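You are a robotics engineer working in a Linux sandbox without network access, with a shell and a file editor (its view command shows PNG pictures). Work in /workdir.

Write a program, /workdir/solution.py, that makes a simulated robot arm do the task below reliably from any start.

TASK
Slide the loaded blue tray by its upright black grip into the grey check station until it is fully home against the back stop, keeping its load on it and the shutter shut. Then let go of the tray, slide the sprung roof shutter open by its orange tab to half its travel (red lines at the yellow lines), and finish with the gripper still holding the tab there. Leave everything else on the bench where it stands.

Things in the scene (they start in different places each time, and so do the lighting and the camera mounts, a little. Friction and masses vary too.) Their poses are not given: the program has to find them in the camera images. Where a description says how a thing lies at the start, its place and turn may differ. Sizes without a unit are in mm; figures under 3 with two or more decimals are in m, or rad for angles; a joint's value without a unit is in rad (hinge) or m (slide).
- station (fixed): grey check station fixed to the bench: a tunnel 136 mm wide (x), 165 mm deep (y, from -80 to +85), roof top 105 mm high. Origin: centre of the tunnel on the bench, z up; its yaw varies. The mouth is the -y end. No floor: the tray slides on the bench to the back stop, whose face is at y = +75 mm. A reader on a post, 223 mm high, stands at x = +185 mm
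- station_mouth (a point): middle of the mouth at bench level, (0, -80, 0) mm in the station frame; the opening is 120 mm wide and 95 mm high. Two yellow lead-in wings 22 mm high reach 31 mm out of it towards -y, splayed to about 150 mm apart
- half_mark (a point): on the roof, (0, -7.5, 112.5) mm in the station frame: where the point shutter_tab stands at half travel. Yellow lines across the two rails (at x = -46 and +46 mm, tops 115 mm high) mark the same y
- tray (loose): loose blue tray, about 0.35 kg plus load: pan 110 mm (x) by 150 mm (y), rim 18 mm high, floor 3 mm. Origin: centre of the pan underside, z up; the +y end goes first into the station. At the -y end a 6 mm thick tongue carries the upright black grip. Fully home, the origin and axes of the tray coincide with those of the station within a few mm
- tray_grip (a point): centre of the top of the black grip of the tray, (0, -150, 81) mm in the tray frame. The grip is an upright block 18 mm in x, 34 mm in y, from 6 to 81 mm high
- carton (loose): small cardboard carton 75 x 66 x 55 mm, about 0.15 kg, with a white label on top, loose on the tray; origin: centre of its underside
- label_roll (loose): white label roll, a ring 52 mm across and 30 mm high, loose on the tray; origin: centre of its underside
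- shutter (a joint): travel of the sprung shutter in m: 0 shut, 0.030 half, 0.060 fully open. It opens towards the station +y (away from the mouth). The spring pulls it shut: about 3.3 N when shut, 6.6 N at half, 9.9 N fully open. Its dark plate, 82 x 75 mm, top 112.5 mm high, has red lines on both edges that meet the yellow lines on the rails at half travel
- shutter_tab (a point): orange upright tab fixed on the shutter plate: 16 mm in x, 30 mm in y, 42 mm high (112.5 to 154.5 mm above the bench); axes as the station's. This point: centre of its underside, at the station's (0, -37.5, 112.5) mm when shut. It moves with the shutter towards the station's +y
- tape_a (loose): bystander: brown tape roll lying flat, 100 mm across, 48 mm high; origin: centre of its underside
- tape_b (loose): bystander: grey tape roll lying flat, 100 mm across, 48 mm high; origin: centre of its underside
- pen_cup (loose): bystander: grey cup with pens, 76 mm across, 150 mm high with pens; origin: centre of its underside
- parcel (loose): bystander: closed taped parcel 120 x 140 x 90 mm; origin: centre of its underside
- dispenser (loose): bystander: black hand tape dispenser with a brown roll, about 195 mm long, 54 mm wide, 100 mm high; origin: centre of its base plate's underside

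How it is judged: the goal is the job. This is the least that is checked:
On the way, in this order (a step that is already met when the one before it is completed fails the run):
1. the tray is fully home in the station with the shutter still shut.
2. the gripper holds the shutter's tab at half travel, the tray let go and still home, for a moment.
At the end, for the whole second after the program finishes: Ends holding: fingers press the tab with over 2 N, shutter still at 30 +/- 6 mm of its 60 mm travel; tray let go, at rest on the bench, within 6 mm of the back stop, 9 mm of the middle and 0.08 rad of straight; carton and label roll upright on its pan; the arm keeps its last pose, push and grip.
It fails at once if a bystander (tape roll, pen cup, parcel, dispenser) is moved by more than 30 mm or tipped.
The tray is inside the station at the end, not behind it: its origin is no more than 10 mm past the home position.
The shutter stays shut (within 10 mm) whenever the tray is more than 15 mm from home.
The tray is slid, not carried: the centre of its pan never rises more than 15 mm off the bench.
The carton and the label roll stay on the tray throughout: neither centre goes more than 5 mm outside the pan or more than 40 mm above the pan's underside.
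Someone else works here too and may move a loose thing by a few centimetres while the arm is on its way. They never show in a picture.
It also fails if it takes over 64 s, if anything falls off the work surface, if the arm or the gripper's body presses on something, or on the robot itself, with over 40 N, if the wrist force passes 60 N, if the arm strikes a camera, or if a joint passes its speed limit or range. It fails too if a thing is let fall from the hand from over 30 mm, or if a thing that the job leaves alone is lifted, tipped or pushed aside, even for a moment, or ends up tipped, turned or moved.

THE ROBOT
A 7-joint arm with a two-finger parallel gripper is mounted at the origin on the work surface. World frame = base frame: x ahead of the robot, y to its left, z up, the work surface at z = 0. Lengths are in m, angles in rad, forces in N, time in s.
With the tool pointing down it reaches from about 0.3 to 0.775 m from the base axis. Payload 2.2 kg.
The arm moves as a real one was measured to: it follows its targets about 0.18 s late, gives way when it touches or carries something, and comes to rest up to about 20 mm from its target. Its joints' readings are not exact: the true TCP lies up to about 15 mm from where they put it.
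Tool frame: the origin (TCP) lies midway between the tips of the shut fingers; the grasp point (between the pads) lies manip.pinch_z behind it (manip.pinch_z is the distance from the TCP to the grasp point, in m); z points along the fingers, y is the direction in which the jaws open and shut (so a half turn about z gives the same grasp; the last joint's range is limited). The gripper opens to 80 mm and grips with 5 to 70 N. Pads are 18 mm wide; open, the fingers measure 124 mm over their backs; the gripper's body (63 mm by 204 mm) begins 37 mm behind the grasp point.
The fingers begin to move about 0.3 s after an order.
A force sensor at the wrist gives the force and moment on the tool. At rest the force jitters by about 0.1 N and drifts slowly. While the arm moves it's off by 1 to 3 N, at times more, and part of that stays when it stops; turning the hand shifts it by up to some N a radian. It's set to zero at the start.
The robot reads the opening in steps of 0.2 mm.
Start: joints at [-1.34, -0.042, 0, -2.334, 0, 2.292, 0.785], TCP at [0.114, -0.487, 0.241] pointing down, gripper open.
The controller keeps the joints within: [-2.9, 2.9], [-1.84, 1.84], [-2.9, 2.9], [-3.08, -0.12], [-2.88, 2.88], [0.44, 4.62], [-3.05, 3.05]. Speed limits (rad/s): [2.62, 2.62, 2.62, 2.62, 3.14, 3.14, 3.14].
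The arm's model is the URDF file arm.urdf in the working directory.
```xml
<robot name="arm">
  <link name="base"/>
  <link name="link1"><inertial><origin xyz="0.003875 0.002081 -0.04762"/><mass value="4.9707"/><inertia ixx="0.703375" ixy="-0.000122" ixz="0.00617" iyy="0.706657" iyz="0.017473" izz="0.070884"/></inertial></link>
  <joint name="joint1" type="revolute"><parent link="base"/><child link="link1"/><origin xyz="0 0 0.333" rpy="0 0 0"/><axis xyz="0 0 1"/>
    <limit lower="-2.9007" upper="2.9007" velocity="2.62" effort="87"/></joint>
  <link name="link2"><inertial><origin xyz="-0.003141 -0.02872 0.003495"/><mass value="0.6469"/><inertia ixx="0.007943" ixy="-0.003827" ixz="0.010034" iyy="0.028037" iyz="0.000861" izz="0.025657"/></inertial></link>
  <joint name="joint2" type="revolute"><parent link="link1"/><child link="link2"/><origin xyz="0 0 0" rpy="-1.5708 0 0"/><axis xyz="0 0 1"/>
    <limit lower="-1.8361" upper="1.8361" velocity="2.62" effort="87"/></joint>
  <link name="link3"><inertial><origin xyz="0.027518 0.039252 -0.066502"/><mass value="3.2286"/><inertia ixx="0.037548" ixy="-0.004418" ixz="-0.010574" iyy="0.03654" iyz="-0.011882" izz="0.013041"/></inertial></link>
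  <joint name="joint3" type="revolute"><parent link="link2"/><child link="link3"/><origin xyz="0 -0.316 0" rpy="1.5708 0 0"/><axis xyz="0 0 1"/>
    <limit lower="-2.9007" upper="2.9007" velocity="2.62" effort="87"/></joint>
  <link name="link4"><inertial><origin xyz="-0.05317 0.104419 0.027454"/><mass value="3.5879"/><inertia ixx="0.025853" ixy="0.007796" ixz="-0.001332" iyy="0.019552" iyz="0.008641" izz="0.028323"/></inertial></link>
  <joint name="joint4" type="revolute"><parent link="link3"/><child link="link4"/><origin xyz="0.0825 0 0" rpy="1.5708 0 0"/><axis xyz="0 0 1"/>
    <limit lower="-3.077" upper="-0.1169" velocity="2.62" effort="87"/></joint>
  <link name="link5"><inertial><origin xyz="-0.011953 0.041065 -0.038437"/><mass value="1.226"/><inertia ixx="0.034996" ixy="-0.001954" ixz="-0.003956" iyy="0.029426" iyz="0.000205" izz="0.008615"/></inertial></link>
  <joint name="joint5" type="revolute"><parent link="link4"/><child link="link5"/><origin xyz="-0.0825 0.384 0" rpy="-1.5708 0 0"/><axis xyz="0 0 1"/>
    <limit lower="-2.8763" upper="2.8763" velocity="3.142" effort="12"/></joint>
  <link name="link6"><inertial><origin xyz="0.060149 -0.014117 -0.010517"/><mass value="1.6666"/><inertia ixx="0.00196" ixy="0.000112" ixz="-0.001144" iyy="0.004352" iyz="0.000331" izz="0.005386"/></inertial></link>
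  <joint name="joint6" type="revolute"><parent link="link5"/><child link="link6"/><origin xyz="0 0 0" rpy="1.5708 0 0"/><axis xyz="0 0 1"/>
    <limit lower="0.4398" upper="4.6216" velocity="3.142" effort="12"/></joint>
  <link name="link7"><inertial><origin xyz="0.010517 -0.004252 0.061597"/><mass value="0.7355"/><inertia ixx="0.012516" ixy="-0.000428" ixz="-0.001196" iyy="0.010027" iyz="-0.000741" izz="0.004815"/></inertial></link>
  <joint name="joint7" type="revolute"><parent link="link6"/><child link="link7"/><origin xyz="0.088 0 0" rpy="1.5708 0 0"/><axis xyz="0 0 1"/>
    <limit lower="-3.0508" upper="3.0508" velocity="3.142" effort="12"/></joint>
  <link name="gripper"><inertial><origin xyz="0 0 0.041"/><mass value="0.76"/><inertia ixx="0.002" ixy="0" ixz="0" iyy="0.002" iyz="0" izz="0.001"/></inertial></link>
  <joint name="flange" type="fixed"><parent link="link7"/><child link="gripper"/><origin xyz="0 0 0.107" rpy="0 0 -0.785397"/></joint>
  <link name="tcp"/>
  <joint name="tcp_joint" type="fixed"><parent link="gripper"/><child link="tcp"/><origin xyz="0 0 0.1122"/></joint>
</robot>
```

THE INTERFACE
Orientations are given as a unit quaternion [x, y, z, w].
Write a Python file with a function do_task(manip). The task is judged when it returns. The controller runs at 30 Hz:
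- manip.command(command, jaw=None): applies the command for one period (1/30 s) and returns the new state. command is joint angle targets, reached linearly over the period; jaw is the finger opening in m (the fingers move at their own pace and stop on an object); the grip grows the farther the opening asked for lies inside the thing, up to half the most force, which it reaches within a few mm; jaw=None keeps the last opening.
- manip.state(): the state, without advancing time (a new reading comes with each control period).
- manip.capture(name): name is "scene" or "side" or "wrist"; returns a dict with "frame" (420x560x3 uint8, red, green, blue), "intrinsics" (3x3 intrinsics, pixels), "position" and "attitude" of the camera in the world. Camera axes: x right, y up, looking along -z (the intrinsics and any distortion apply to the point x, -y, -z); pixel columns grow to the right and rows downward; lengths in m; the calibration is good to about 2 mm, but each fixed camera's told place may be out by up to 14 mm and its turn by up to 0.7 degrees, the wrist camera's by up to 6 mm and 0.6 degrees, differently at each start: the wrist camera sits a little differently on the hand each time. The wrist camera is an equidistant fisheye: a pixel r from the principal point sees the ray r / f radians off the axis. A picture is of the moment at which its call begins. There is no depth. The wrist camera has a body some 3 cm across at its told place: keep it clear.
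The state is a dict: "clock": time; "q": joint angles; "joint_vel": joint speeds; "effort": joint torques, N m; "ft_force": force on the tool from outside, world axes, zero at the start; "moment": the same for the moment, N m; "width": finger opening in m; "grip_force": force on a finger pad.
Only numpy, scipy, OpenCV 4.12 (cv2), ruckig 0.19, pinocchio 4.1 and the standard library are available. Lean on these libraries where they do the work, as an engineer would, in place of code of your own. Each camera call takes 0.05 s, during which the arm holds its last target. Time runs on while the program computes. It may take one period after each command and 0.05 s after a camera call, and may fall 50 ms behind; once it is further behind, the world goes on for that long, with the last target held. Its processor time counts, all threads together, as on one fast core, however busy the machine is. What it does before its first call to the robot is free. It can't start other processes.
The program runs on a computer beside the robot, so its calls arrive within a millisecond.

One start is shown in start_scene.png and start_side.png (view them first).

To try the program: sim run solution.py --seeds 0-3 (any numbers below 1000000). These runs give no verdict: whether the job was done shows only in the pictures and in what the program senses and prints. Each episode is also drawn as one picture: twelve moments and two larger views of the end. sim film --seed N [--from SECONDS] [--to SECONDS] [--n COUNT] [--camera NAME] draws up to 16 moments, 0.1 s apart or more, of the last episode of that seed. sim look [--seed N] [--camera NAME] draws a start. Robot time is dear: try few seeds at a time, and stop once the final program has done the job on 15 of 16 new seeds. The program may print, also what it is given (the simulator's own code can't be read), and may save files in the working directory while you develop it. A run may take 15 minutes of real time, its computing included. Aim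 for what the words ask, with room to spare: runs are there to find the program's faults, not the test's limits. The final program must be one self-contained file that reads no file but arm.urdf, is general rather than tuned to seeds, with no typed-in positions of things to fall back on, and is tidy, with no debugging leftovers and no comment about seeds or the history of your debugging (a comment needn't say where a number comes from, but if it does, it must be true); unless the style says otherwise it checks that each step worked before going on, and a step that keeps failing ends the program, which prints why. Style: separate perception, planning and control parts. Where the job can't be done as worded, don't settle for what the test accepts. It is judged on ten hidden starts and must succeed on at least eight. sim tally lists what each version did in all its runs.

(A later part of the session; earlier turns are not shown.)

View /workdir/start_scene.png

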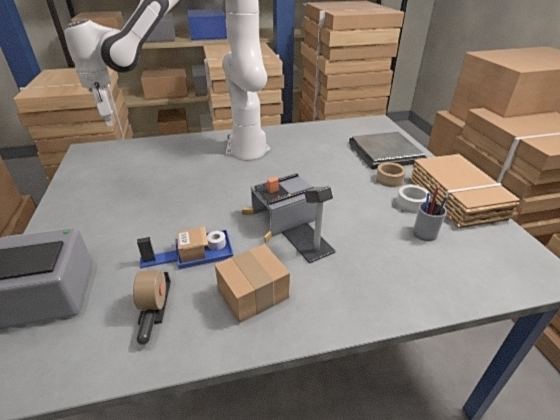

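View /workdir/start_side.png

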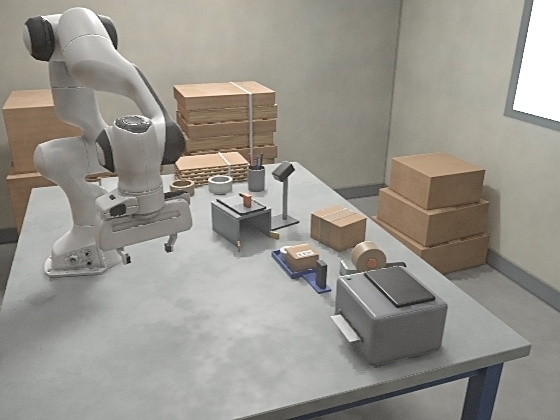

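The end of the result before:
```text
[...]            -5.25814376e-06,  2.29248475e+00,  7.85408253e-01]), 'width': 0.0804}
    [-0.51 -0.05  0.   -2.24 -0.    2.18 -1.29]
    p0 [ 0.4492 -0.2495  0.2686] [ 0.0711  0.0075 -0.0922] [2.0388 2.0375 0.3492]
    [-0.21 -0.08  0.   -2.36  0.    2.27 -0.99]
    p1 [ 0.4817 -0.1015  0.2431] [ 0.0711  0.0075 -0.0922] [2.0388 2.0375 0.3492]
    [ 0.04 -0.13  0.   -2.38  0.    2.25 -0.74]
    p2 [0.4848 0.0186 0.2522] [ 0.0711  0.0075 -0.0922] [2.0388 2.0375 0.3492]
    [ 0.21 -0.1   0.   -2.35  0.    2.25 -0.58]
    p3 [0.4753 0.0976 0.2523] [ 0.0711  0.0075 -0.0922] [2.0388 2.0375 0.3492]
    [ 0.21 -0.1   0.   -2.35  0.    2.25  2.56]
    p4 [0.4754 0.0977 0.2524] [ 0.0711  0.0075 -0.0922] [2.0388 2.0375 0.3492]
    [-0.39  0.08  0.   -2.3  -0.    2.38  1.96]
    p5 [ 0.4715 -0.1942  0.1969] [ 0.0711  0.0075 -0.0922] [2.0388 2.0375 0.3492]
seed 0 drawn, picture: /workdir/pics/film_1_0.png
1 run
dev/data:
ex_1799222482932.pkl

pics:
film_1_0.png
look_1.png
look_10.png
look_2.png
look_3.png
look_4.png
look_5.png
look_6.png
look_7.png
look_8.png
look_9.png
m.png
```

```bash
cd /workdir; python3 -c "
import cv2,numpy as np,pickle,glob
out,log=pickle.load(open(glob.glob('dev/data/ex_*')[0],'rb'))
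ims=[c['frame'][...,::-1] for c in out if c['name']=='wrist'][1:]
ims=[cv2.resize(i,None,fx=1.5,fy=1.5,interpolation=cv2.INTER_CUBIC) for i in ims]
cv2.imwrite('pics/m.png',np.vstack([np.hstack(ims[i:i+2]) for i in (0,2,4)]))
np.set_printoptions(precision=4,suppress=True,linewidth=170)
for c,s in log[::8]: print(round(s['clock'],2),c-s['q'],s['ft_force'].round(1),s['width'])
"
```

View /workdir/pics/m.png

```text
0.18 [ 0. -0.  0.  0.  0. -0. -0.] [0.1 0.1 0. ] 0.0804
0.45 [ 0.0071 -0.0001  0.      0.0041 -0.     -0.0009 -0.0178] [0.1 0.  0.1] 0.0804
0.72 [ 0.0301 -0.0006  0.      0.0086 -0.     -0.0054 -0.0772] [-1.1 -0.4 -0. ] 0.0804
0.98 [ 0.0537 -0.0015  0.      0.0172 -0.     -0.0146 -0.1434] [-2.2 -0.6 -0.8] 0.0804
1.25 [ 0.0745 -0.0029 -0.0001  0.0289  0.     -0.0282 -0.2049] [-3.6 -0.1 -0.1] 0.0804
1.52 [ 0.0879 -0.0047 -0.0006  0.0343  0.     -0.0439 -0.2481] [-4.4 -0.4 -0.5] 0.0804
1.78 [ 0.091  -0.0066 -0.0014  0.034  -0.     -0.0466 -0.2641] [-8.3 -2.9 -0.8] 0.0804
2.05 [ 0.083  -0.0083 -0.0022  0.0317  0.     -0.0454 -0.2495] [-5.4 -6.   0.1] 0.0804
2.32 [ 0.0655 -0.0097 -0.0025  0.0287 -0.     -0.0426 -0.2073] [-6.7 -7.2  1.4] 0.0804
2.58 [ 0.0422 -0.0107 -0.0026  0.0251 -0.     -0.039  -0.1462] [ -5.3 -10.1   0. ] 0.0804
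2.85 [ 0.0191 -0.0108 -0.0026  0.022  -0.     -0.0354 -0.0812] [ -3.8 -11.4   0.2] 0.0804
3.12 [ 0.0042 -0.0106 -0.0026  0.0199 -0.     -0.0329 -0.0332] [ -3.4 -11.1  -0.5] 0.0804
3.38 [ 0.0025 -0.0106 -0.0026  0.0196 -0.     -0.0325 -0.0195] [ -3.7 -11.4  -0.5] 0.0804
3.65 [ 0.0025 -0.0106 -0.0026  0.0196 -0.     -0.0325 -0.0183] [ -3.8 -11.4  -0.3] 0.0804
3.92 [ 0.0025 -0.0106 -0.0026  0.0196 -0.     -0.0325 -0.0182] [ -3.8 -11.3  -0.4] 0.0804
4.33 [ 0.0083 -0.0112 -0.0026  0.0173 -0.     -0.0307 -0.0124] [ -3.8 -11.4  -0.3] 0.0804
4.6 [ 0.0432 -0.0158 -0.0026 -0.0015 -0.     -0.0165  0.0355] [ -3.5 -11.6  -0.3] 0.06816
4.87 [ 0.0709 -0.0245 -0.0026 -0.0317 -0.      0.0105  0.0855] [ -3.  -12.4   0.2] 0.042480000000000004
5.13 [ 0.0633 -0.0334 -0.0026 -0.0438  0.      0.0315  0.0815] [ -4.5 -11.7  -1.6] 0.04008
5.4 [ 0.0322 -0.0357 -0.0026 -0.0347  0.      0.023   0.0519] [ -3.9 -10.3  -1.3] 0.04008
5.67 [ 0.006  -0.03   -0.0026 -0.0206  0.      0.0142  0.0257] [ -3.2 -11.   -0. ] 0.04008
5.93 [ 0.0049 -0.0276 -0.0026 -0.018   0.      0.0133  0.024 ] [ -3.3 -11.4  -0.2] 0.04008
6.2 [ 0.0049 -0.0276 -0.0026 -0.018   0.      0.0133  0.024 ] [ -3.4 -11.4  -0.2] 0.04008
6.47 [ 0.0049 -0.0276 -0.0026 -0.018  -0.      0.0133  0.024 ] [ -3.5 -11.4  -0.2] 0.04008
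6.88 [ 0.0153 -0.0294 -0.0026 -0.0189  0.      0.0123  0.0339] [ -3.4 -11.5  -0.2] 0.04008
7.15 [ 0.0469 -0.0361 -0.0026 -0.022   0.      0.0078  0.0636] [ -3.2 -11.6   0.4] 0.02136
7.42 [ 0.0603 -0.041  -0.0026 -0.0236  0.      0.0006  0.0776] [ -4.1 -11.3   0.1] 0.018000000000000002
7.68 [ 0.0485 -0.0399 -0.0026 -0.0214  0.     -0.0059  0.067 ] [ -4.3 -11.3   0. ] 0.018000000000000002
7.95 [ 0.0212 -0.0338 -0.0026 -0.0163  0.     -0.009   0.0405] [ -3.7 -10.8   0.1] 0.018000000000000002
8.22 [ 0.0057 -0.0291 -0.0026 -0.0128  0.     -0.0093  0.0247] [ -3.6 -11.3  -0.1] 0.018000000000000002
8.48 [ 0.0057 -0.0289 -0.0026 -0.0124  0.     -0.0093  0.0245] [ -3.5 -11.6  -0.1] 0.018000000000000002
8.75 [ 0.0057 -0.0289 -0.0026 -0.0124  0.     -0.0093  0.0245] [ -3.5 -11.5  -0.2] 0.018000000000000002
9.17 [ 0.006  -0.0289 -0.0026 -0.0123  0.     -0.0093  0.0248] [ -3.5 -11.5  -0.1] 0.018000000000000002
9.43 [ 0.0263 -0.0251 -0.0026 -0.008   0.     -0.0098  0.044 ] [ -3.4 -11.8   0.1] 0.0168
9.7 [ 0.0515 -0.0147 -0.0026  0.0038  0.     -0.0112  0.0682] [ -3.2 -11.7  -0.3] 0.00048
9.97 [ 0.0427 -0.0043 -0.0026  0.0156  0.     -0.0126  0.0607] [ -4.6 -10.8  -0.9] 0.00048
10.23 [ 0.0139 -0.0005 -0.0026  0.0199  0.     -0.0131  0.0331] [ -4.2 -10.5  -0.1] 0.00048
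10.5 [ 0.0054 -0.0004 -0.0026  0.0199  0.     -0.0131  0.0244] [ -3.4 -11.2  -0.1] 0.00048
10.77 [ 0.0054 -0.0004 -0.0026  0.0198  0.     -0.0131  0.0244] [ -3.5 -11.4  -0. ] 0.00048
11.03 [ 0.0054 -0.0004 -0.0026  0.0198  0.     -0.0131  0.0244] [ -3.5 -11.5  -0.1] 0.00048
11.45 [ 0.0054 -0.0004 -0.0026  0.0198  0.     -0.0131  0.0292] [ -3.6 -11.4  -0.2] 0.00048
11.72 [ 0.0054 -0.0004 -0.0026  0.0198  0.     -0.0131  0.0785] [ -3.6 -11.7  -0. ] 0.009600000000000001
11.98 [ 0.0054 -0.0004 -0.0026  0.0198  0.     -0.0131  0.1665] [ -3.9 -11.3  -0. ] 0.036000000000000004
12.25 [ 0.0054 -0.0004 -0.0026  0.0197 -0.     -0.0131  0.2617] [-5.2 -9.6 -0.1] 0.04008
12.52 [ 0.0054 -0.0004 -0.0026  0.0195  0.     -0.0131  0.3387] [-6.8 -7.4 -0.2] 0.04008
12.78 [ 0.0054 -0.0004 -0.0026  0.0195  0.     -0.0131  0.3802] [-8.1 -5.5  0.3] 0.04008
13.05 [ 0.0054 -0.0004 -0.0026  0.0195  0.     -0.0131  0.378 ] [-6.2 -3.3  0.2] 0.04008
13.32 [ 0.0053 -0.0004 -0.0026  0.0195  0.     -0.0131  0.3325] [-3.9 -1.2 -0.1] 0.04008
13.58 [ 0.0053 -0.0004 -0.0026  0.0195  0.     -0.0131  0.2528] [-1.8  0.1 -0.2] 0.04008
13.85 [ 0.0053 -0.0004 -0.0026  0.0195  0.     -0.0131  0.1567] [-0.5  0.   0.1] 0.04008
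14.12 [ 0.0053 -0.0004 -0.0026  0.0195 -0.     -0.0131  0.0708] [ 1.  -0.3  0. ] 0.04008
14.38 [ 0.0053 -0.0004 -0.0026  0.0195  0.     -0.0131  0.0292] [ 1.2 -0.5 -0.3] 0.04008
14.65 [ 0.0053 -0.0004 -0.0026  0.0195  0.     -0.0131  0.0244] [ 1.1 -0.5 -0.2] 0.04008
14.92 [ 0.0053 -0.0004 -0.0026  0.0195  0.     -0.0131  0.024 ] [ 1.2 -0.5 -0.3] 0.04008
15.33 [ 0.0051 -0.0004 -0.0026  0.0195  0.     -0.0131  0.0238] [ 1.2 -0.4 -0.2] 0.04008
15.6 [-0.016   0.0059 -0.0023  0.0211  0.     -0.0083  0.0027] [ 1.2 -0.4 -0.1] 0.04008
15.87 [-0.0654  0.028  -0.0012  0.0267  0.      0.0089 -0.0696] [ 1.7  1.  -0.4] 0.04008
16.13 [-0.0964  0.0475 -0.0003  0.0354 -0.      0.0228 -0.1097] [ 1.9  0.  -0.8] 0.04008
16.4 [-0.1033  0.0493  0.0018  0.0373 -0.      0.023  -0.1167] [ 0.3 -1.3  0.6] 0.04008
16.67 [-0.0848  0.0416  0.0036  0.0346 -0.      0.0189 -0.0978] [ 1.4 -0.3  0.7] 0.04008
16.93 [-0.0483  0.0293  0.0044  0.0311 -0.      0.0112 -0.0615] [ 2.1 -1.7 -0.5] 0.04008
17.2 [-0.0148  0.0179  0.0044  0.0277 -0.      0.0041 -0.0282] [ 1.5 -1.2 -0.4] 0.04008
17.47 [-0.0085  0.0152  0.0044  0.0263 -0.      0.0027 -0.0212] [ 1.5 -0.4 -0.2] 0.04008
17.73 [-0.0085  0.0152  0.0044  0.0261 -0.      0.0027 -0.0211] [ 1.3 -0.5 -0.3] 0.04008
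18.0 [-0.0085  0.0152  0.0044  0.0261 -0.      0.0027 -0.0211] [ 1.4 -0.3 -0.1] 0.04008
```

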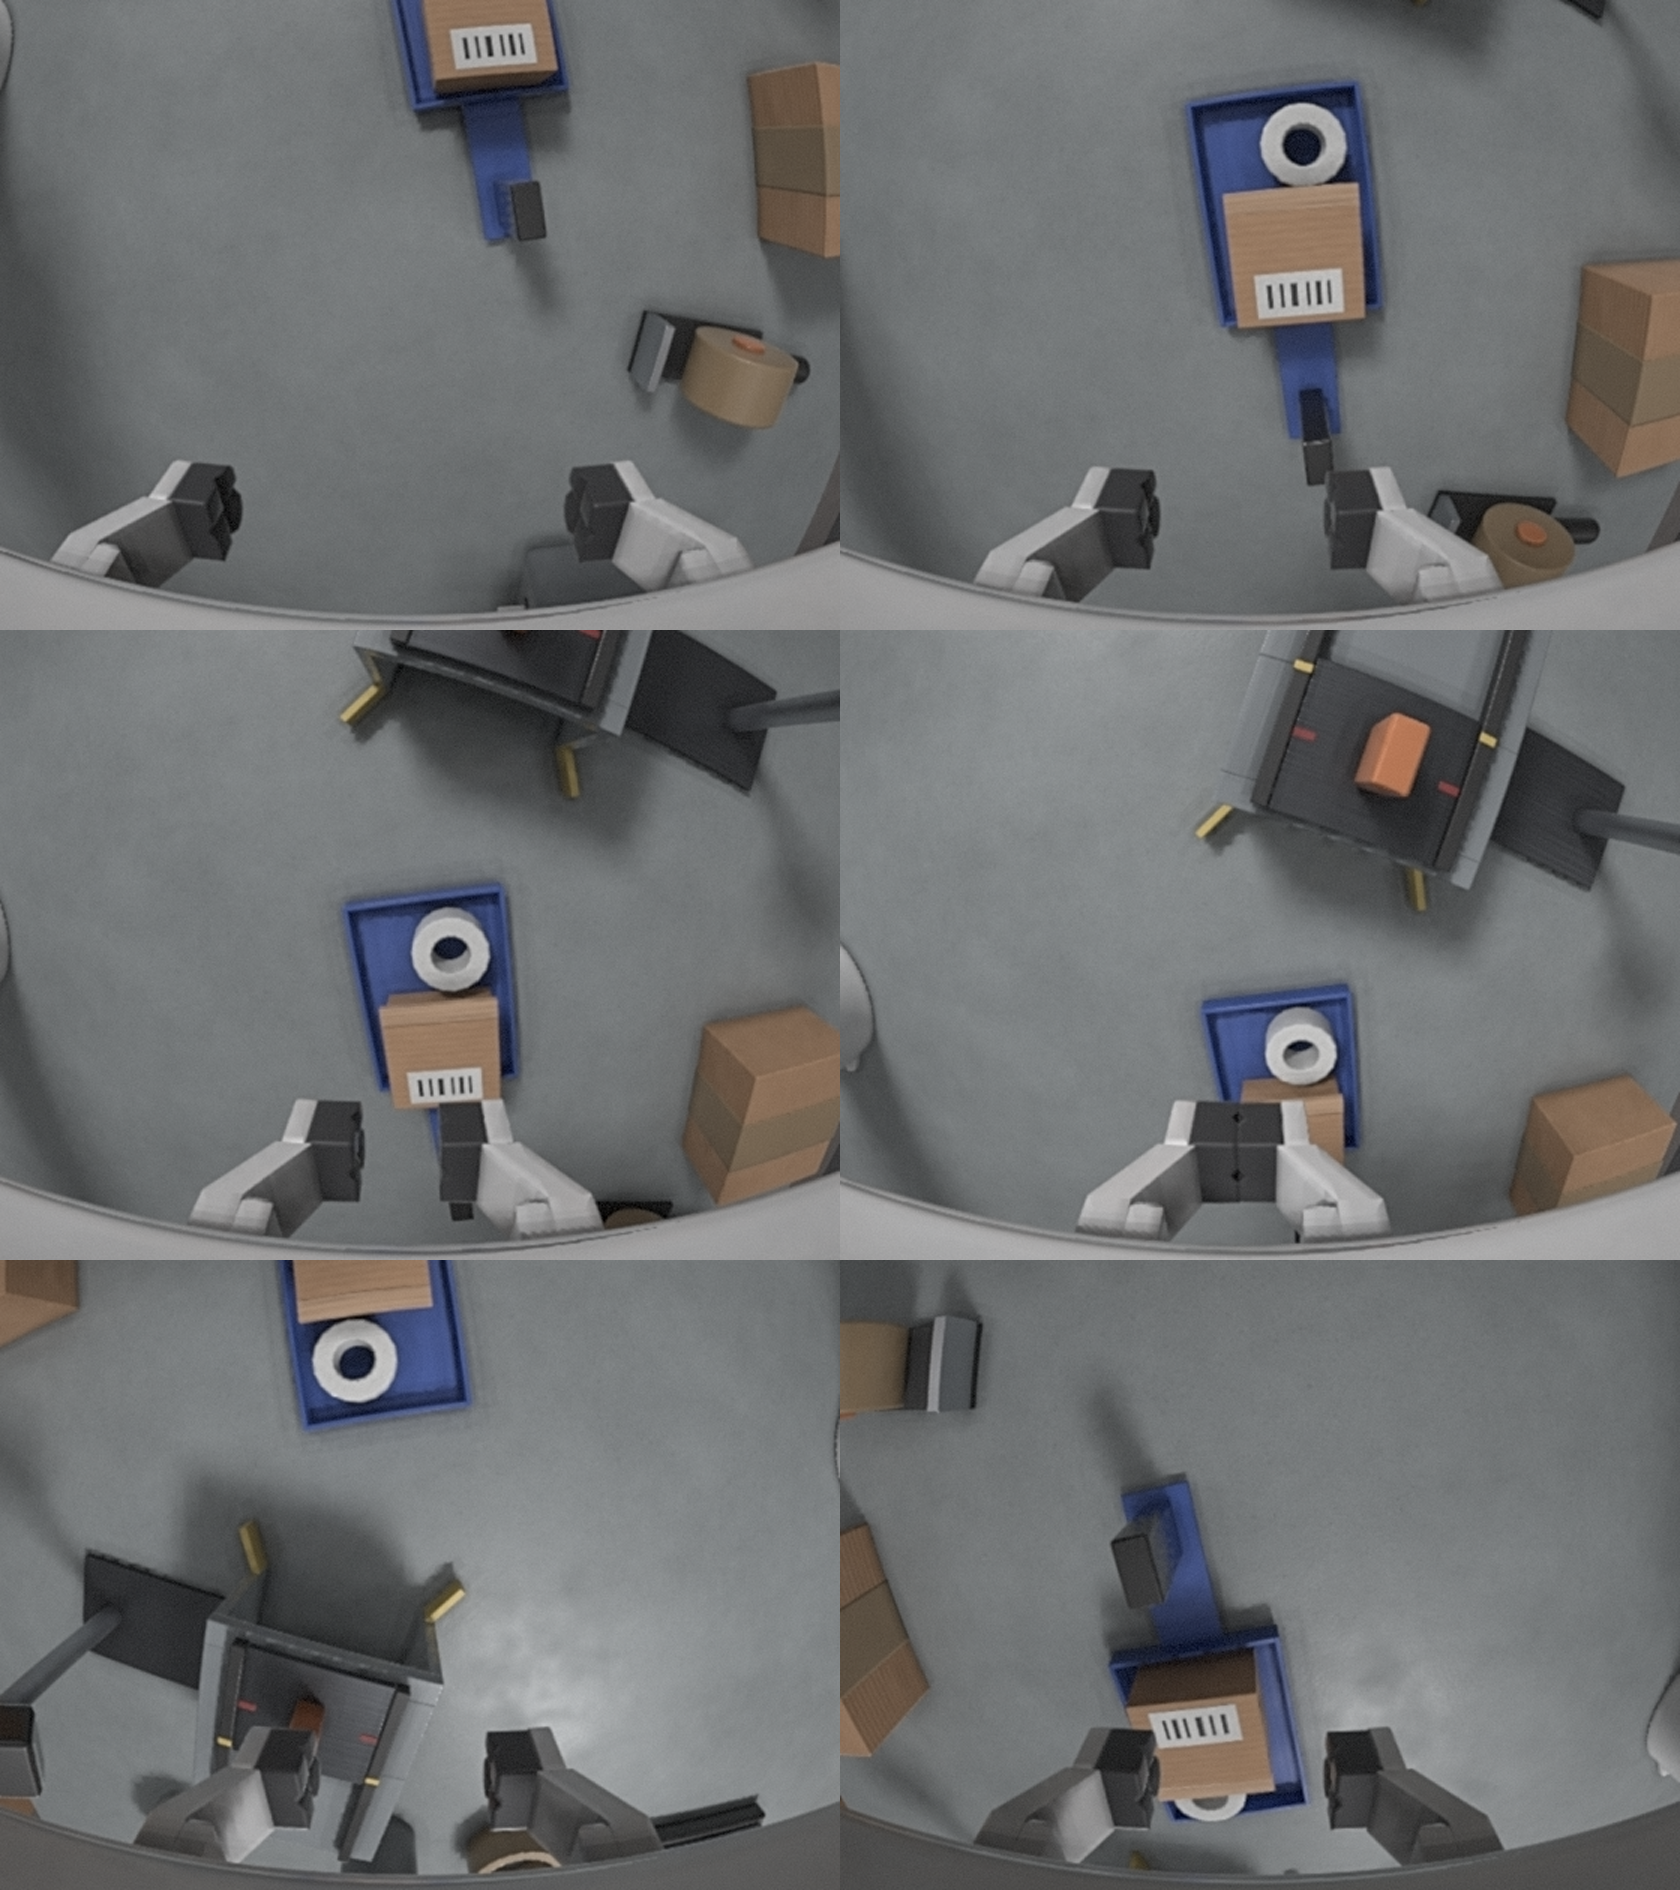

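```bash
cd /workdir; cat > dev/ident.py <<'E'
import numpy as np,pickle,glob
out,log=pickle.load(open(glob.glob('dev/data/ex_*')[0],'rb'))
t=np.array([s['clock'] for c,s in log]);C=np.array([c for c,s in log]);Q=np.array([s['q'] for c,s in log]);V=np.array([s['joint_vel'] for c,s in log])
A=np.gradient(V,t,axis=0)
np.set_printoptions(precision=4,suppress=True,linewidth=170)
for j in (0,1,3,5,6):
  for d in (0,.02,.04,.06,.08,.1,.13):
    Cd=np.interp(t-d,t,C[:,j]); m=abs(V[:,j])>.02
    X=np.c_[V[:,j],A[:,j],np.sign(V[:,j]),np.ones(len(t))][m]; y=(Cd-Q[:,j])[m]
    k=np.linalg.lstsq(X,y,rcond=None)[0]; print(j,d,k,np.std(y-X@k).round(5))
E
python3 dev/ident.py
for s in $(seq 11 34); do sim look --seed $s >/dev/null; done; python3 -c "
import cv2,numpy as np
ims=[cv2.imread(f'pics/look_{s}.png')[130:370,80:500] for s in range(11,35)]
cv2.imwrite('pics/m.png',np.vstack([np.hstack(ims[i:i+4]) for i in range(0,24,4)]))
"
```

View /workdir/pics/m.png

```text
0 0 [ 0.1565  0.0163  0.0099 -0.0023] 0.00162
0 0.02 [ 0.1388  0.0135  0.0094 -0.0022] 0.00158
0 0.04 [ 0.1209  0.0109  0.0089 -0.002 ] 0.00162
0 0.06 [ 0.1026  0.0086  0.0085 -0.0019] 0.0017
0 0.08 [ 0.0841  0.0067  0.0081 -0.0018] 0.00179
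0 0.1 [ 0.0654  0.005   0.0078 -0.0018] 0.0019
0 0.13 [ 0.0371  0.0034  0.0073 -0.0016] 0.00204
1 0 [ 0.1769  0.0228  0.0238 -0.0066] 0.00101
1 0.02 [ 0.1611  0.0197  0.0237 -0.0068] 0.00087
1 0.04 [ 0.1452  0.0168  0.0235 -0.0069] 0.00076
1 0.06 [ 0.1289  0.0141  0.0234 -0.0071] 0.00068
1 0.08 [ 0.1124  0.0117  0.0232 -0.0073] 0.00064
1 0.1 [ 0.0959  0.0095  0.023  -0.0074] 0.00065
1 0.13 [ 0.0708  0.0067  0.0227 -0.0077] 0.00073
3 0 [0.2284 0.0134 0.0177 0.0036] 0.00424
3 0.02 [0.2094 0.0095 0.0177 0.0036] 0.00422
3 0.04 [0.1901 0.0057 0.0178 0.0036] 0.00422
3 0.06 [0.1698 0.002  0.0178 0.0037] 0.00423
3 0.08 [ 0.1487 -0.0015  0.0179  0.0037] 0.00424
3 0.1 [ 0.1272 -0.0048  0.018   0.0037] 0.00427
3 0.13 [ 0.0934 -0.0093  0.0182  0.0038] 0.00433
5 0 [ 0.1105  0.0123  0.0237 -0.0133] 0.00397
5 0.02 [ 0.0905  0.0105  0.0239 -0.0132] 0.00403
5 0.04 [ 0.0706  0.0087  0.024  -0.0132] 0.00408
5 0.06 [ 0.051   0.007   0.0241 -0.0132] 0.00411
5 0.08 [ 0.0318  0.0055  0.0242 -0.0131] 0.00414
5 0.1 [ 0.0128  0.004   0.0242 -0.0131] 0.00417
5 0.13 [-0.0146  0.0021  0.024  -0.0132] 0.00418
6 0 [0.1876 0.0119 0.0197 0.0013] 0.00425
6 0.02 [0.1679 0.0087 0.0196 0.0013] 0.00407
6 0.04 [0.1482 0.0056 0.0196 0.0013] 0.00396
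6 0.06 [0.1283 0.003  0.0196 0.0013] 0.00393
6 0.08 [0.1083 0.0008 0.0197 0.0014] 0.00393
6 0.1 [ 0.0883 -0.0012  0.0197  0.0014] 0.00396
6 0.13 [ 0.0581 -0.0033  0.0198  0.0014] 0.00402
```

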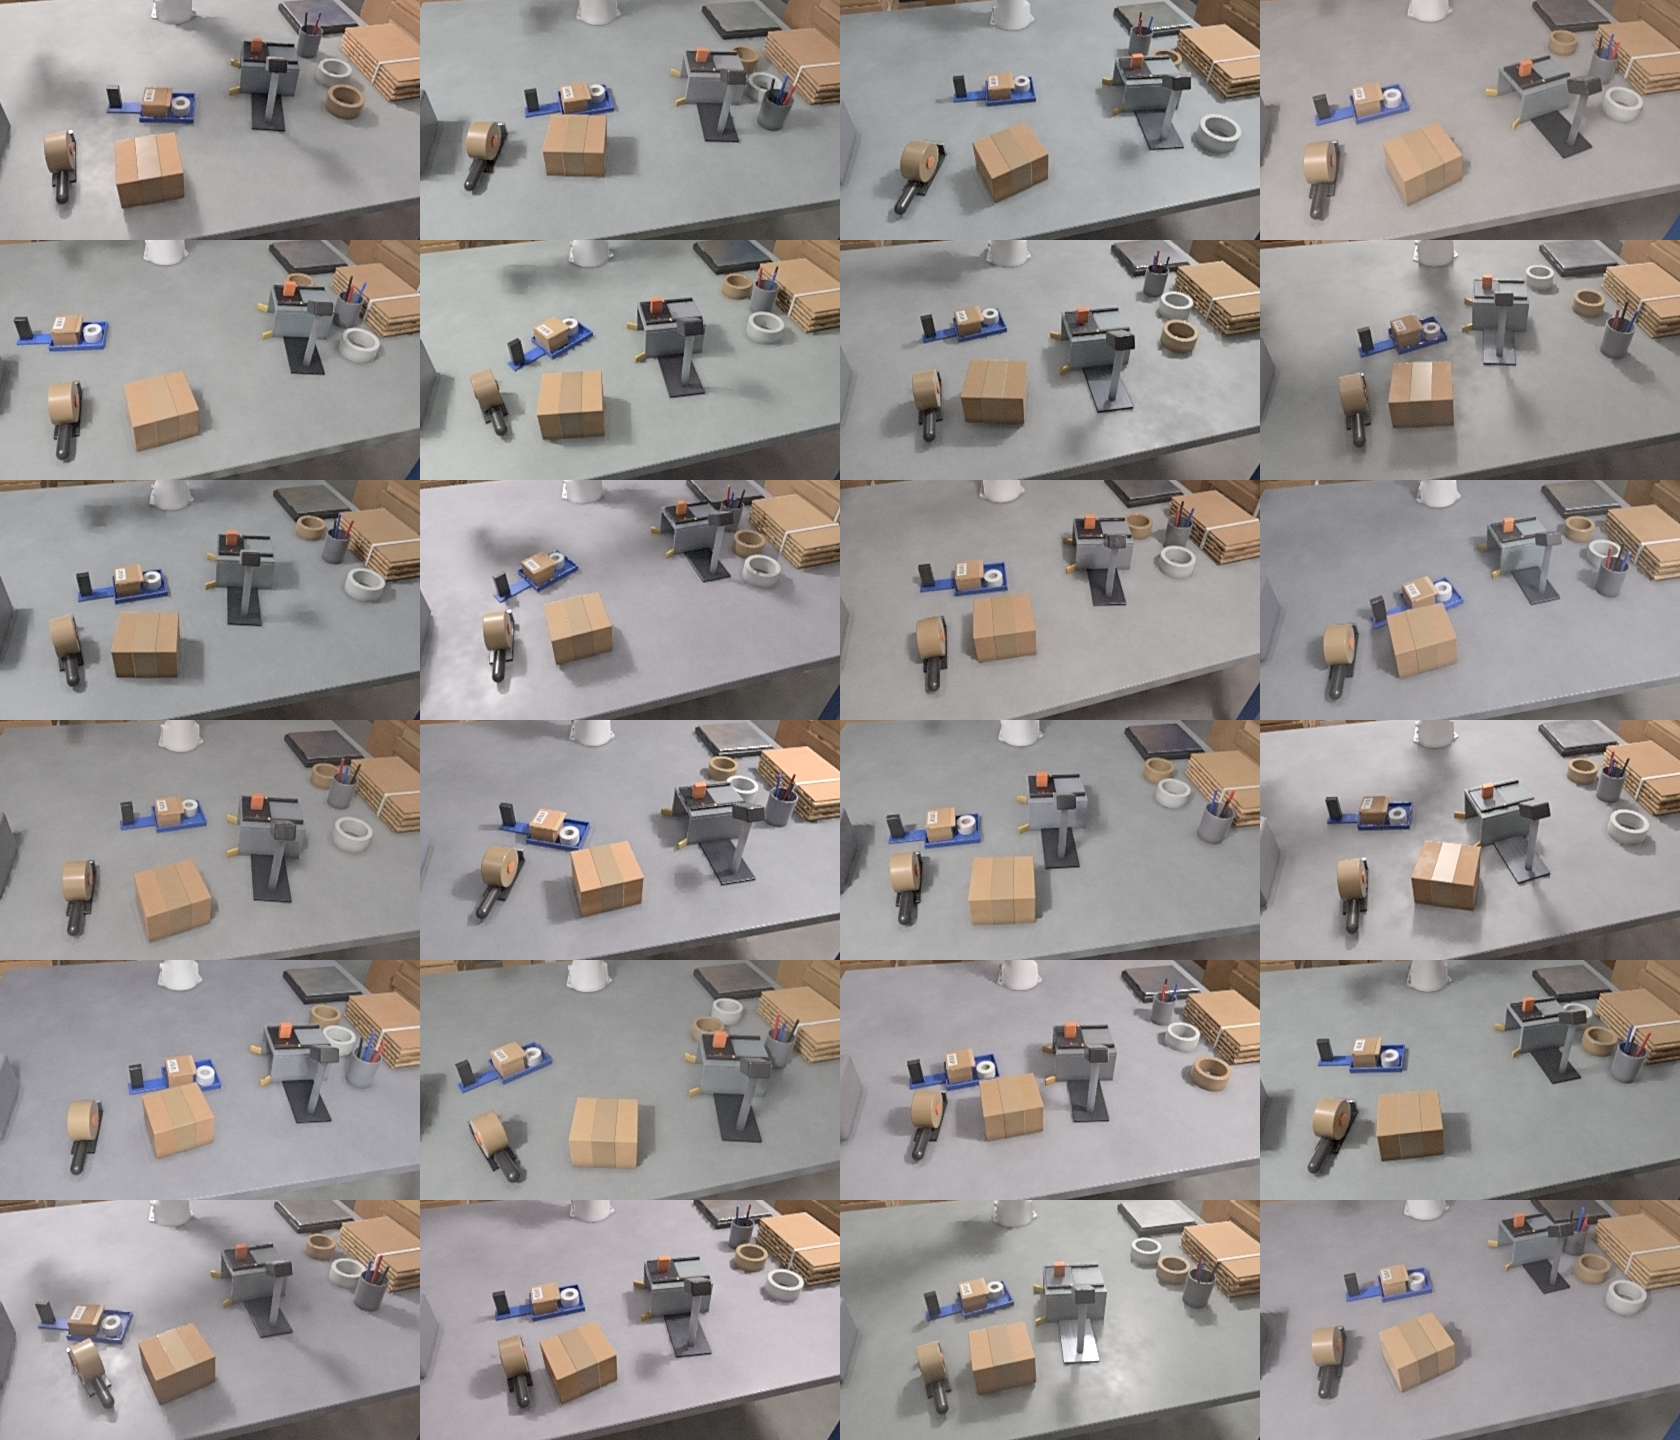

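```bash
cd /workdir; cat > dev/col.py <<'E'
import cv2,numpy as np,pickle,glob
out,log=pickle.load(open(glob.glob('dev/data/ex_*')[0],'rb'))
W=[c for c in out if c['name']=='wrist']
f=W[4]['frame']
cv2.imwrite('pics/m.png',np.vstack([cv2.resize(f[0:200,220:540,::-1],None,fx=4,fy=4,interpolation=cv2.INTER_CUBIC),cv2.resize(W[3]['frame'][0:130,200:520,::-1],None,fx=4,fy=4,interpolation=cv2.INTER_CUBIC)]))
h=cv2.cvtColor(f,cv2.COLOR_RGB2HSV)
for n,(x,y) in dict(tab=(1405,740),tabside=(1375,770),y1=(1303,665),y2=(1488,740),r1=(1303,735),r2=(1448,789),w1=(1213,822),w1s=(1220,825),w2=(1413,890),w2b=(1420,890),blue=(1240,1040),rim=(1280,992),cart=(1290,1090),par=(1560,1100),par2=(1550,1180),par3=(1640,1180),tape=(1590,1140),bench=(1000,900),shadow=(1440,910),plate=(1340,700),base=(1560,780)).items():
    x=int((x-840)/1.5);y=int((y-630)/1.5);print(n,f[y,x],h[y,x])
for s in (1,3,12,14,18,20,22,26,31):
    f=cv2.imread(f'pics/look_{s}.png')[130:370,80:500];h=cv2.cvtColor(f,cv2.COLOR_BGR2HSV)
    for nm,m in (('or',(h[...,0]<=13)&(h[...,0]>=4)&(h[...,1]>135)&(h[...,2]>90)),('ye',(h[...,0]>=18)&(h[...,0]<=32)&(h[...,1]>100)&(h[...,2]>60))):
        n,l,st,c=cv2.connectedComponentsWithStats(m.astype('u1'))
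        print(s,nm,[(tuple(c[i].astype(int).tolist()),int(st[i,4]),np.median(h[l==i],0).astype(int).tolist()) for i in range(1,n) if st[i,4]>8 and c[i][0]<340])
E
python3 dev/col.py
```

View /workdir/pics/m.png

```text
tab [180 117  84] [ 10 136 180]
tabside [168 112  83] [ 10 129 168]
y1 [197 177 124] [ 22  94 197]
y2 [182 164 108] [ 23 104 182]
r1 [120  76  77] [179  94 120]
r2 [122  68  69] [179 113 122]
w1 [189 171 118] [ 22  96 189]
w1s [58 56 49] [23 40 58]
w2 [70 62 41] [ 22 106  70]
w2b [117 106  72] [ 23  98 117]
blue [ 73  90 145] [113 127 145]
rim [ 66  76 104] [112  93 104]
cart [116  94  76] [ 14  88 116]
par [125 101  81] [ 14  90 125]
par2 [81 68 55] [15 82 81]
par3 [122 107  89] [ 16  69 122]
tape [131 105  83] [ 14  93 131]
bench [126 130 131] [ 96  10 131]
shadow [78 80 80] [90  6 80]
plate [66 68 71] [108  18  71]
base [48 49 51] [110  15  51]
1 or [((286, 68), 43, [9, 150, 116])]
1 ye [((249, 95), 32, [21, 114, 111])]
3 or [((270, 39), 63, [10, 148, 135])]
3 ye []
12 or [((281, 54), 49, [10, 145, 164])]
12 ye [((259, 101), 21, [21, 116, 112])]
14 or [((265, 67), 36, [9, 140, 185])]
14 ye [((230, 92), 20, [19, 108, 192])]
18 or [((226, 38), 9, [8, 138, 128])]
18 ye [((206, 87), 10, [20, 108, 109])]
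20 or [((261, 28), 55, [11, 153, 136])]
20 ye [((234, 50), 16, [20, 113, 117]), ((249, 73), 11, [20, 112, 123])]
22 or []
22 ye []
26 or [((227, 71), 67, [9, 151, 118])]
26 ye []
31 or []
31 ye []
```

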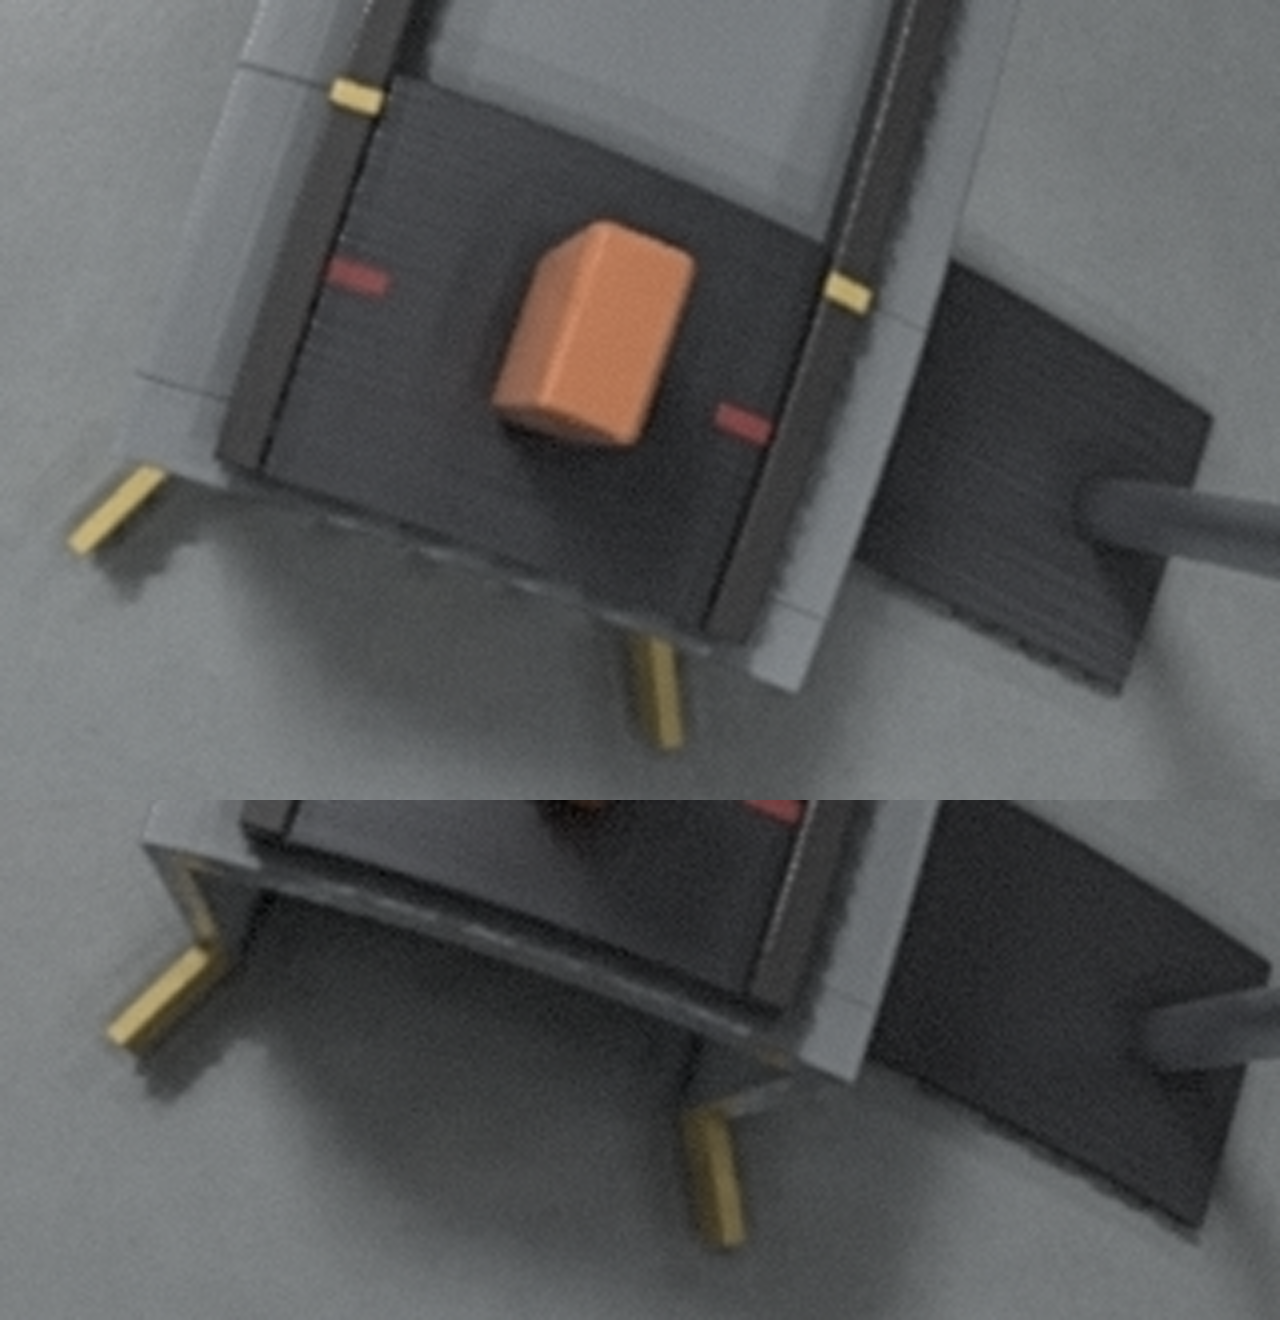

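```bash
cd /workdir; cat > dev/col.py <<'E'
import cv2,numpy as np,pickle,glob
def feats(f):
    f=cv2.GaussianBlur(f.astype('f4'),(0,0),.7)
    s=f[::4,::4].reshape(-1,3); g=s[(np.ptp(s,axis=1)<.2*s.max(1))&(s.max(1)>70)&(s.max(1)<235)]
    gain=np.median(g/g.mean(1,keepdims=True),0); f=f/gain
    R,G,B=np.moveaxis(f,2,0); S=R+G+B+30
    return (R-2*G+B)/S,(R-B)/S
T=[]
for s in [1]+list(range(3,35)):
    f=cv2.imread(f'pics/look_{s}.png')[...,::-1];w,c=feats(f)
    m=(w>.035)&(c>.13); m[:130]=0;m[370:]=0
    n,l,st,ce=cv2.connectedComponentsWithStats(m.astype('u1'))
    print(s,sorted([(int(st[i,4]),tuple(ce[i].astype(int).tolist()),round(float(w[l==i].mean()),3),round(float(c[l==i].mean()),2)) for i in range(1,n) if st[i,4]>8])[::-1][:4])
    v=f[...,::-1]//3; v[m]=(0,128,255); v[(w<-.025)&(c>.08)]=(0,255,255); v[c<-.1]=(255,0,0); T.append(v[130:370,80:500])
cv2.imwrite('pics/m.png',np.vstack([np.hstack(T[i:i+4]) for i in range(8,32,4)]))
E
python3 dev/col.py
```

View /workdir/pics/m.png

```text
1 [(95, (365, 199), 0.078, 0.21), (39, (411, 158), 0.129, 0.17), (38, (554, 210), 0.037, 0.26), (38, (545, 235), 0.043, 0.24)]
3 [(147, (350, 170), 0.07, 0.2), (13, (416, 170), 0.167, 0.14), (10, (174, 267), 0.037, 0.15)]
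4 [(239, (292, 198), 0.071, 0.21), (37, (173, 274), 0.046, 0.17)]
5 [(307, (21, 152), 0.046, 0.16), (262, (545, 217), 0.043, 0.25), (188, (549, 189), 0.039, 0.24), (128, (549, 239), 0.043, 0.26)]
6 [(149, (318, 192), 0.099, 0.23)]
7 [(62, (332, 172), 0.069, 0.16), (52, (422, 175), 0.073, 0.16), (20, (550, 338), 0.037, 0.18), (9, (148, 304), 0.042, 0.15)]
8 [(194, (347, 182), 0.054, 0.19), (110, (435, 164), 0.106, 0.19), (9, (165, 293), 0.036, 0.14)]
9 [(144, (33, 154), 0.038, 0.18), (138, (350, 186), 0.066, 0.18), (135, (551, 224), 0.038, 0.18), (44, (436, 132), 0.038, 0.16)]
10 [(176, (552, 190), 0.039, 0.23), (128, (319, 181), 0.086, 0.2), (121, (553, 236), 0.039, 0.24), (47, (151, 289), 0.048, 0.18)]
11 [(547, (546, 216), 0.043, 0.22), (302, (551, 191), 0.045, 0.22), (219, (56, 135), 0.038, 0.18), (199, (552, 239), 0.045, 0.22)]
12 [(166, (361, 184), 0.069, 0.2), (97, (449, 224), 0.161, 0.17), (95, (554, 247), 0.045, 0.25), (63, (153, 270), 0.058, 0.18)]
13 [(156, (376, 190), 0.077, 0.2), (92, (552, 239), 0.041, 0.25), (70, (169, 291), 0.052, 0.2), (34, (548, 188), 0.036, 0.23)]
14 [(179, (344, 198), 0.071, 0.18), (77, (436, 177), 0.103, 0.16), (9, (27, 139), 0.036, 0.21)]
15 [(287, (13, 144), 0.052, 0.18), (245, (369, 178), 0.093, 0.21), (109, (430, 180), 0.145, 0.18), (39, (154, 291), 0.064, 0.17)]
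16 [(220, (555, 340), 0.045, 0.17), (180, (315, 195), 0.113, 0.21), (83, (420, 165), 0.115, 0.17), (26, (556, 231), 0.038, 0.27)]
17 [(161, (322, 205), 0.103, 0.22), (11, (176, 278), 0.048, 0.14)]
18 [(73, (306, 171), 0.087, 0.18), (11, (63, 138), 0.036, 0.19), (10, (550, 217), 0.036, 0.2)]
19 [(160, (311, 188), 0.095, 0.22), (102, (429, 177), 0.096, 0.18), (21, (548, 247), 0.038, 0.25), (17, (557, 223), 0.039, 0.26)]
20 [(148, (341, 158), 0.052, 0.21), (11, (167, 278), 0.043, 0.15)]
21 [(198, (551, 198), 0.041, 0.24), (196, (541, 217), 0.043, 0.23), (194, (329, 172), 0.076, 0.2), (104, (417, 164), 0.121, 0.17)]
22 [(138, (327, 174), 0.048, 0.18), (13, (170, 292), 0.038, 0.16)]
23 [(229, (336, 212), 0.092, 0.2), (58, (420, 177), 0.136, 0.15), (21, (167, 288), 0.052, 0.15)]
24 [(182, (358, 200), 0.067, 0.21), (54, (451, 190), 0.083, 0.19), (47, (552, 245), 0.043, 0.24), (41, (170, 276), 0.046, 0.2)]
25 [(216, (282, 190), 0.094, 0.21), (97, (470, 206), 0.095, 0.18), (37, (155, 279), 0.066, 0.18)]
26 [(320, (25, 152), 0.044, 0.2), (107, (307, 201), 0.078, 0.22), (30, (432, 164), 0.08, 0.18), (13, (182, 287), 0.046, 0.17)]
27 [(255, (364, 202), 0.074, 0.21), (113, (459, 220), 0.131, 0.18), (47, (173, 289), 0.053, 0.16)]
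28 [(274, (379, 209), 0.076, 0.2), (136, (436, 193), 0.113, 0.17), (21, (138, 308), 0.051, 0.14)]
29 [(235, (35, 147), 0.04, 0.19), (191, (309, 200), 0.072, 0.21), (40, (402, 162), 0.15, 0.15), (36, (177, 278), 0.047, 0.18)]
30 [(283, (552, 356), 0.043, 0.19), (168, (347, 175), 0.087, 0.21), (153, (464, 212), 0.123, 0.19), (103, (162, 289), 0.064, 0.2)]
31 [(112, (320, 181), 0.086, 0.17), (104, (456, 199), 0.118, 0.17), (17, (13, 155), 0.036, 0.14), (10, (5, 153), 0.038, 0.15)]
32 [(135, (323, 194), 0.074, 0.22)]
33 [(77, (553, 213), 0.039, 0.21), (68, (555, 238), 0.042, 0.21), (55, (298, 198), 0.074, 0.15), (49, (440, 184), 0.066, 0.15)]
34 [(152, (338, 150), 0.061, 0.18), (33, (406, 150), 0.144, 0.15)]
```

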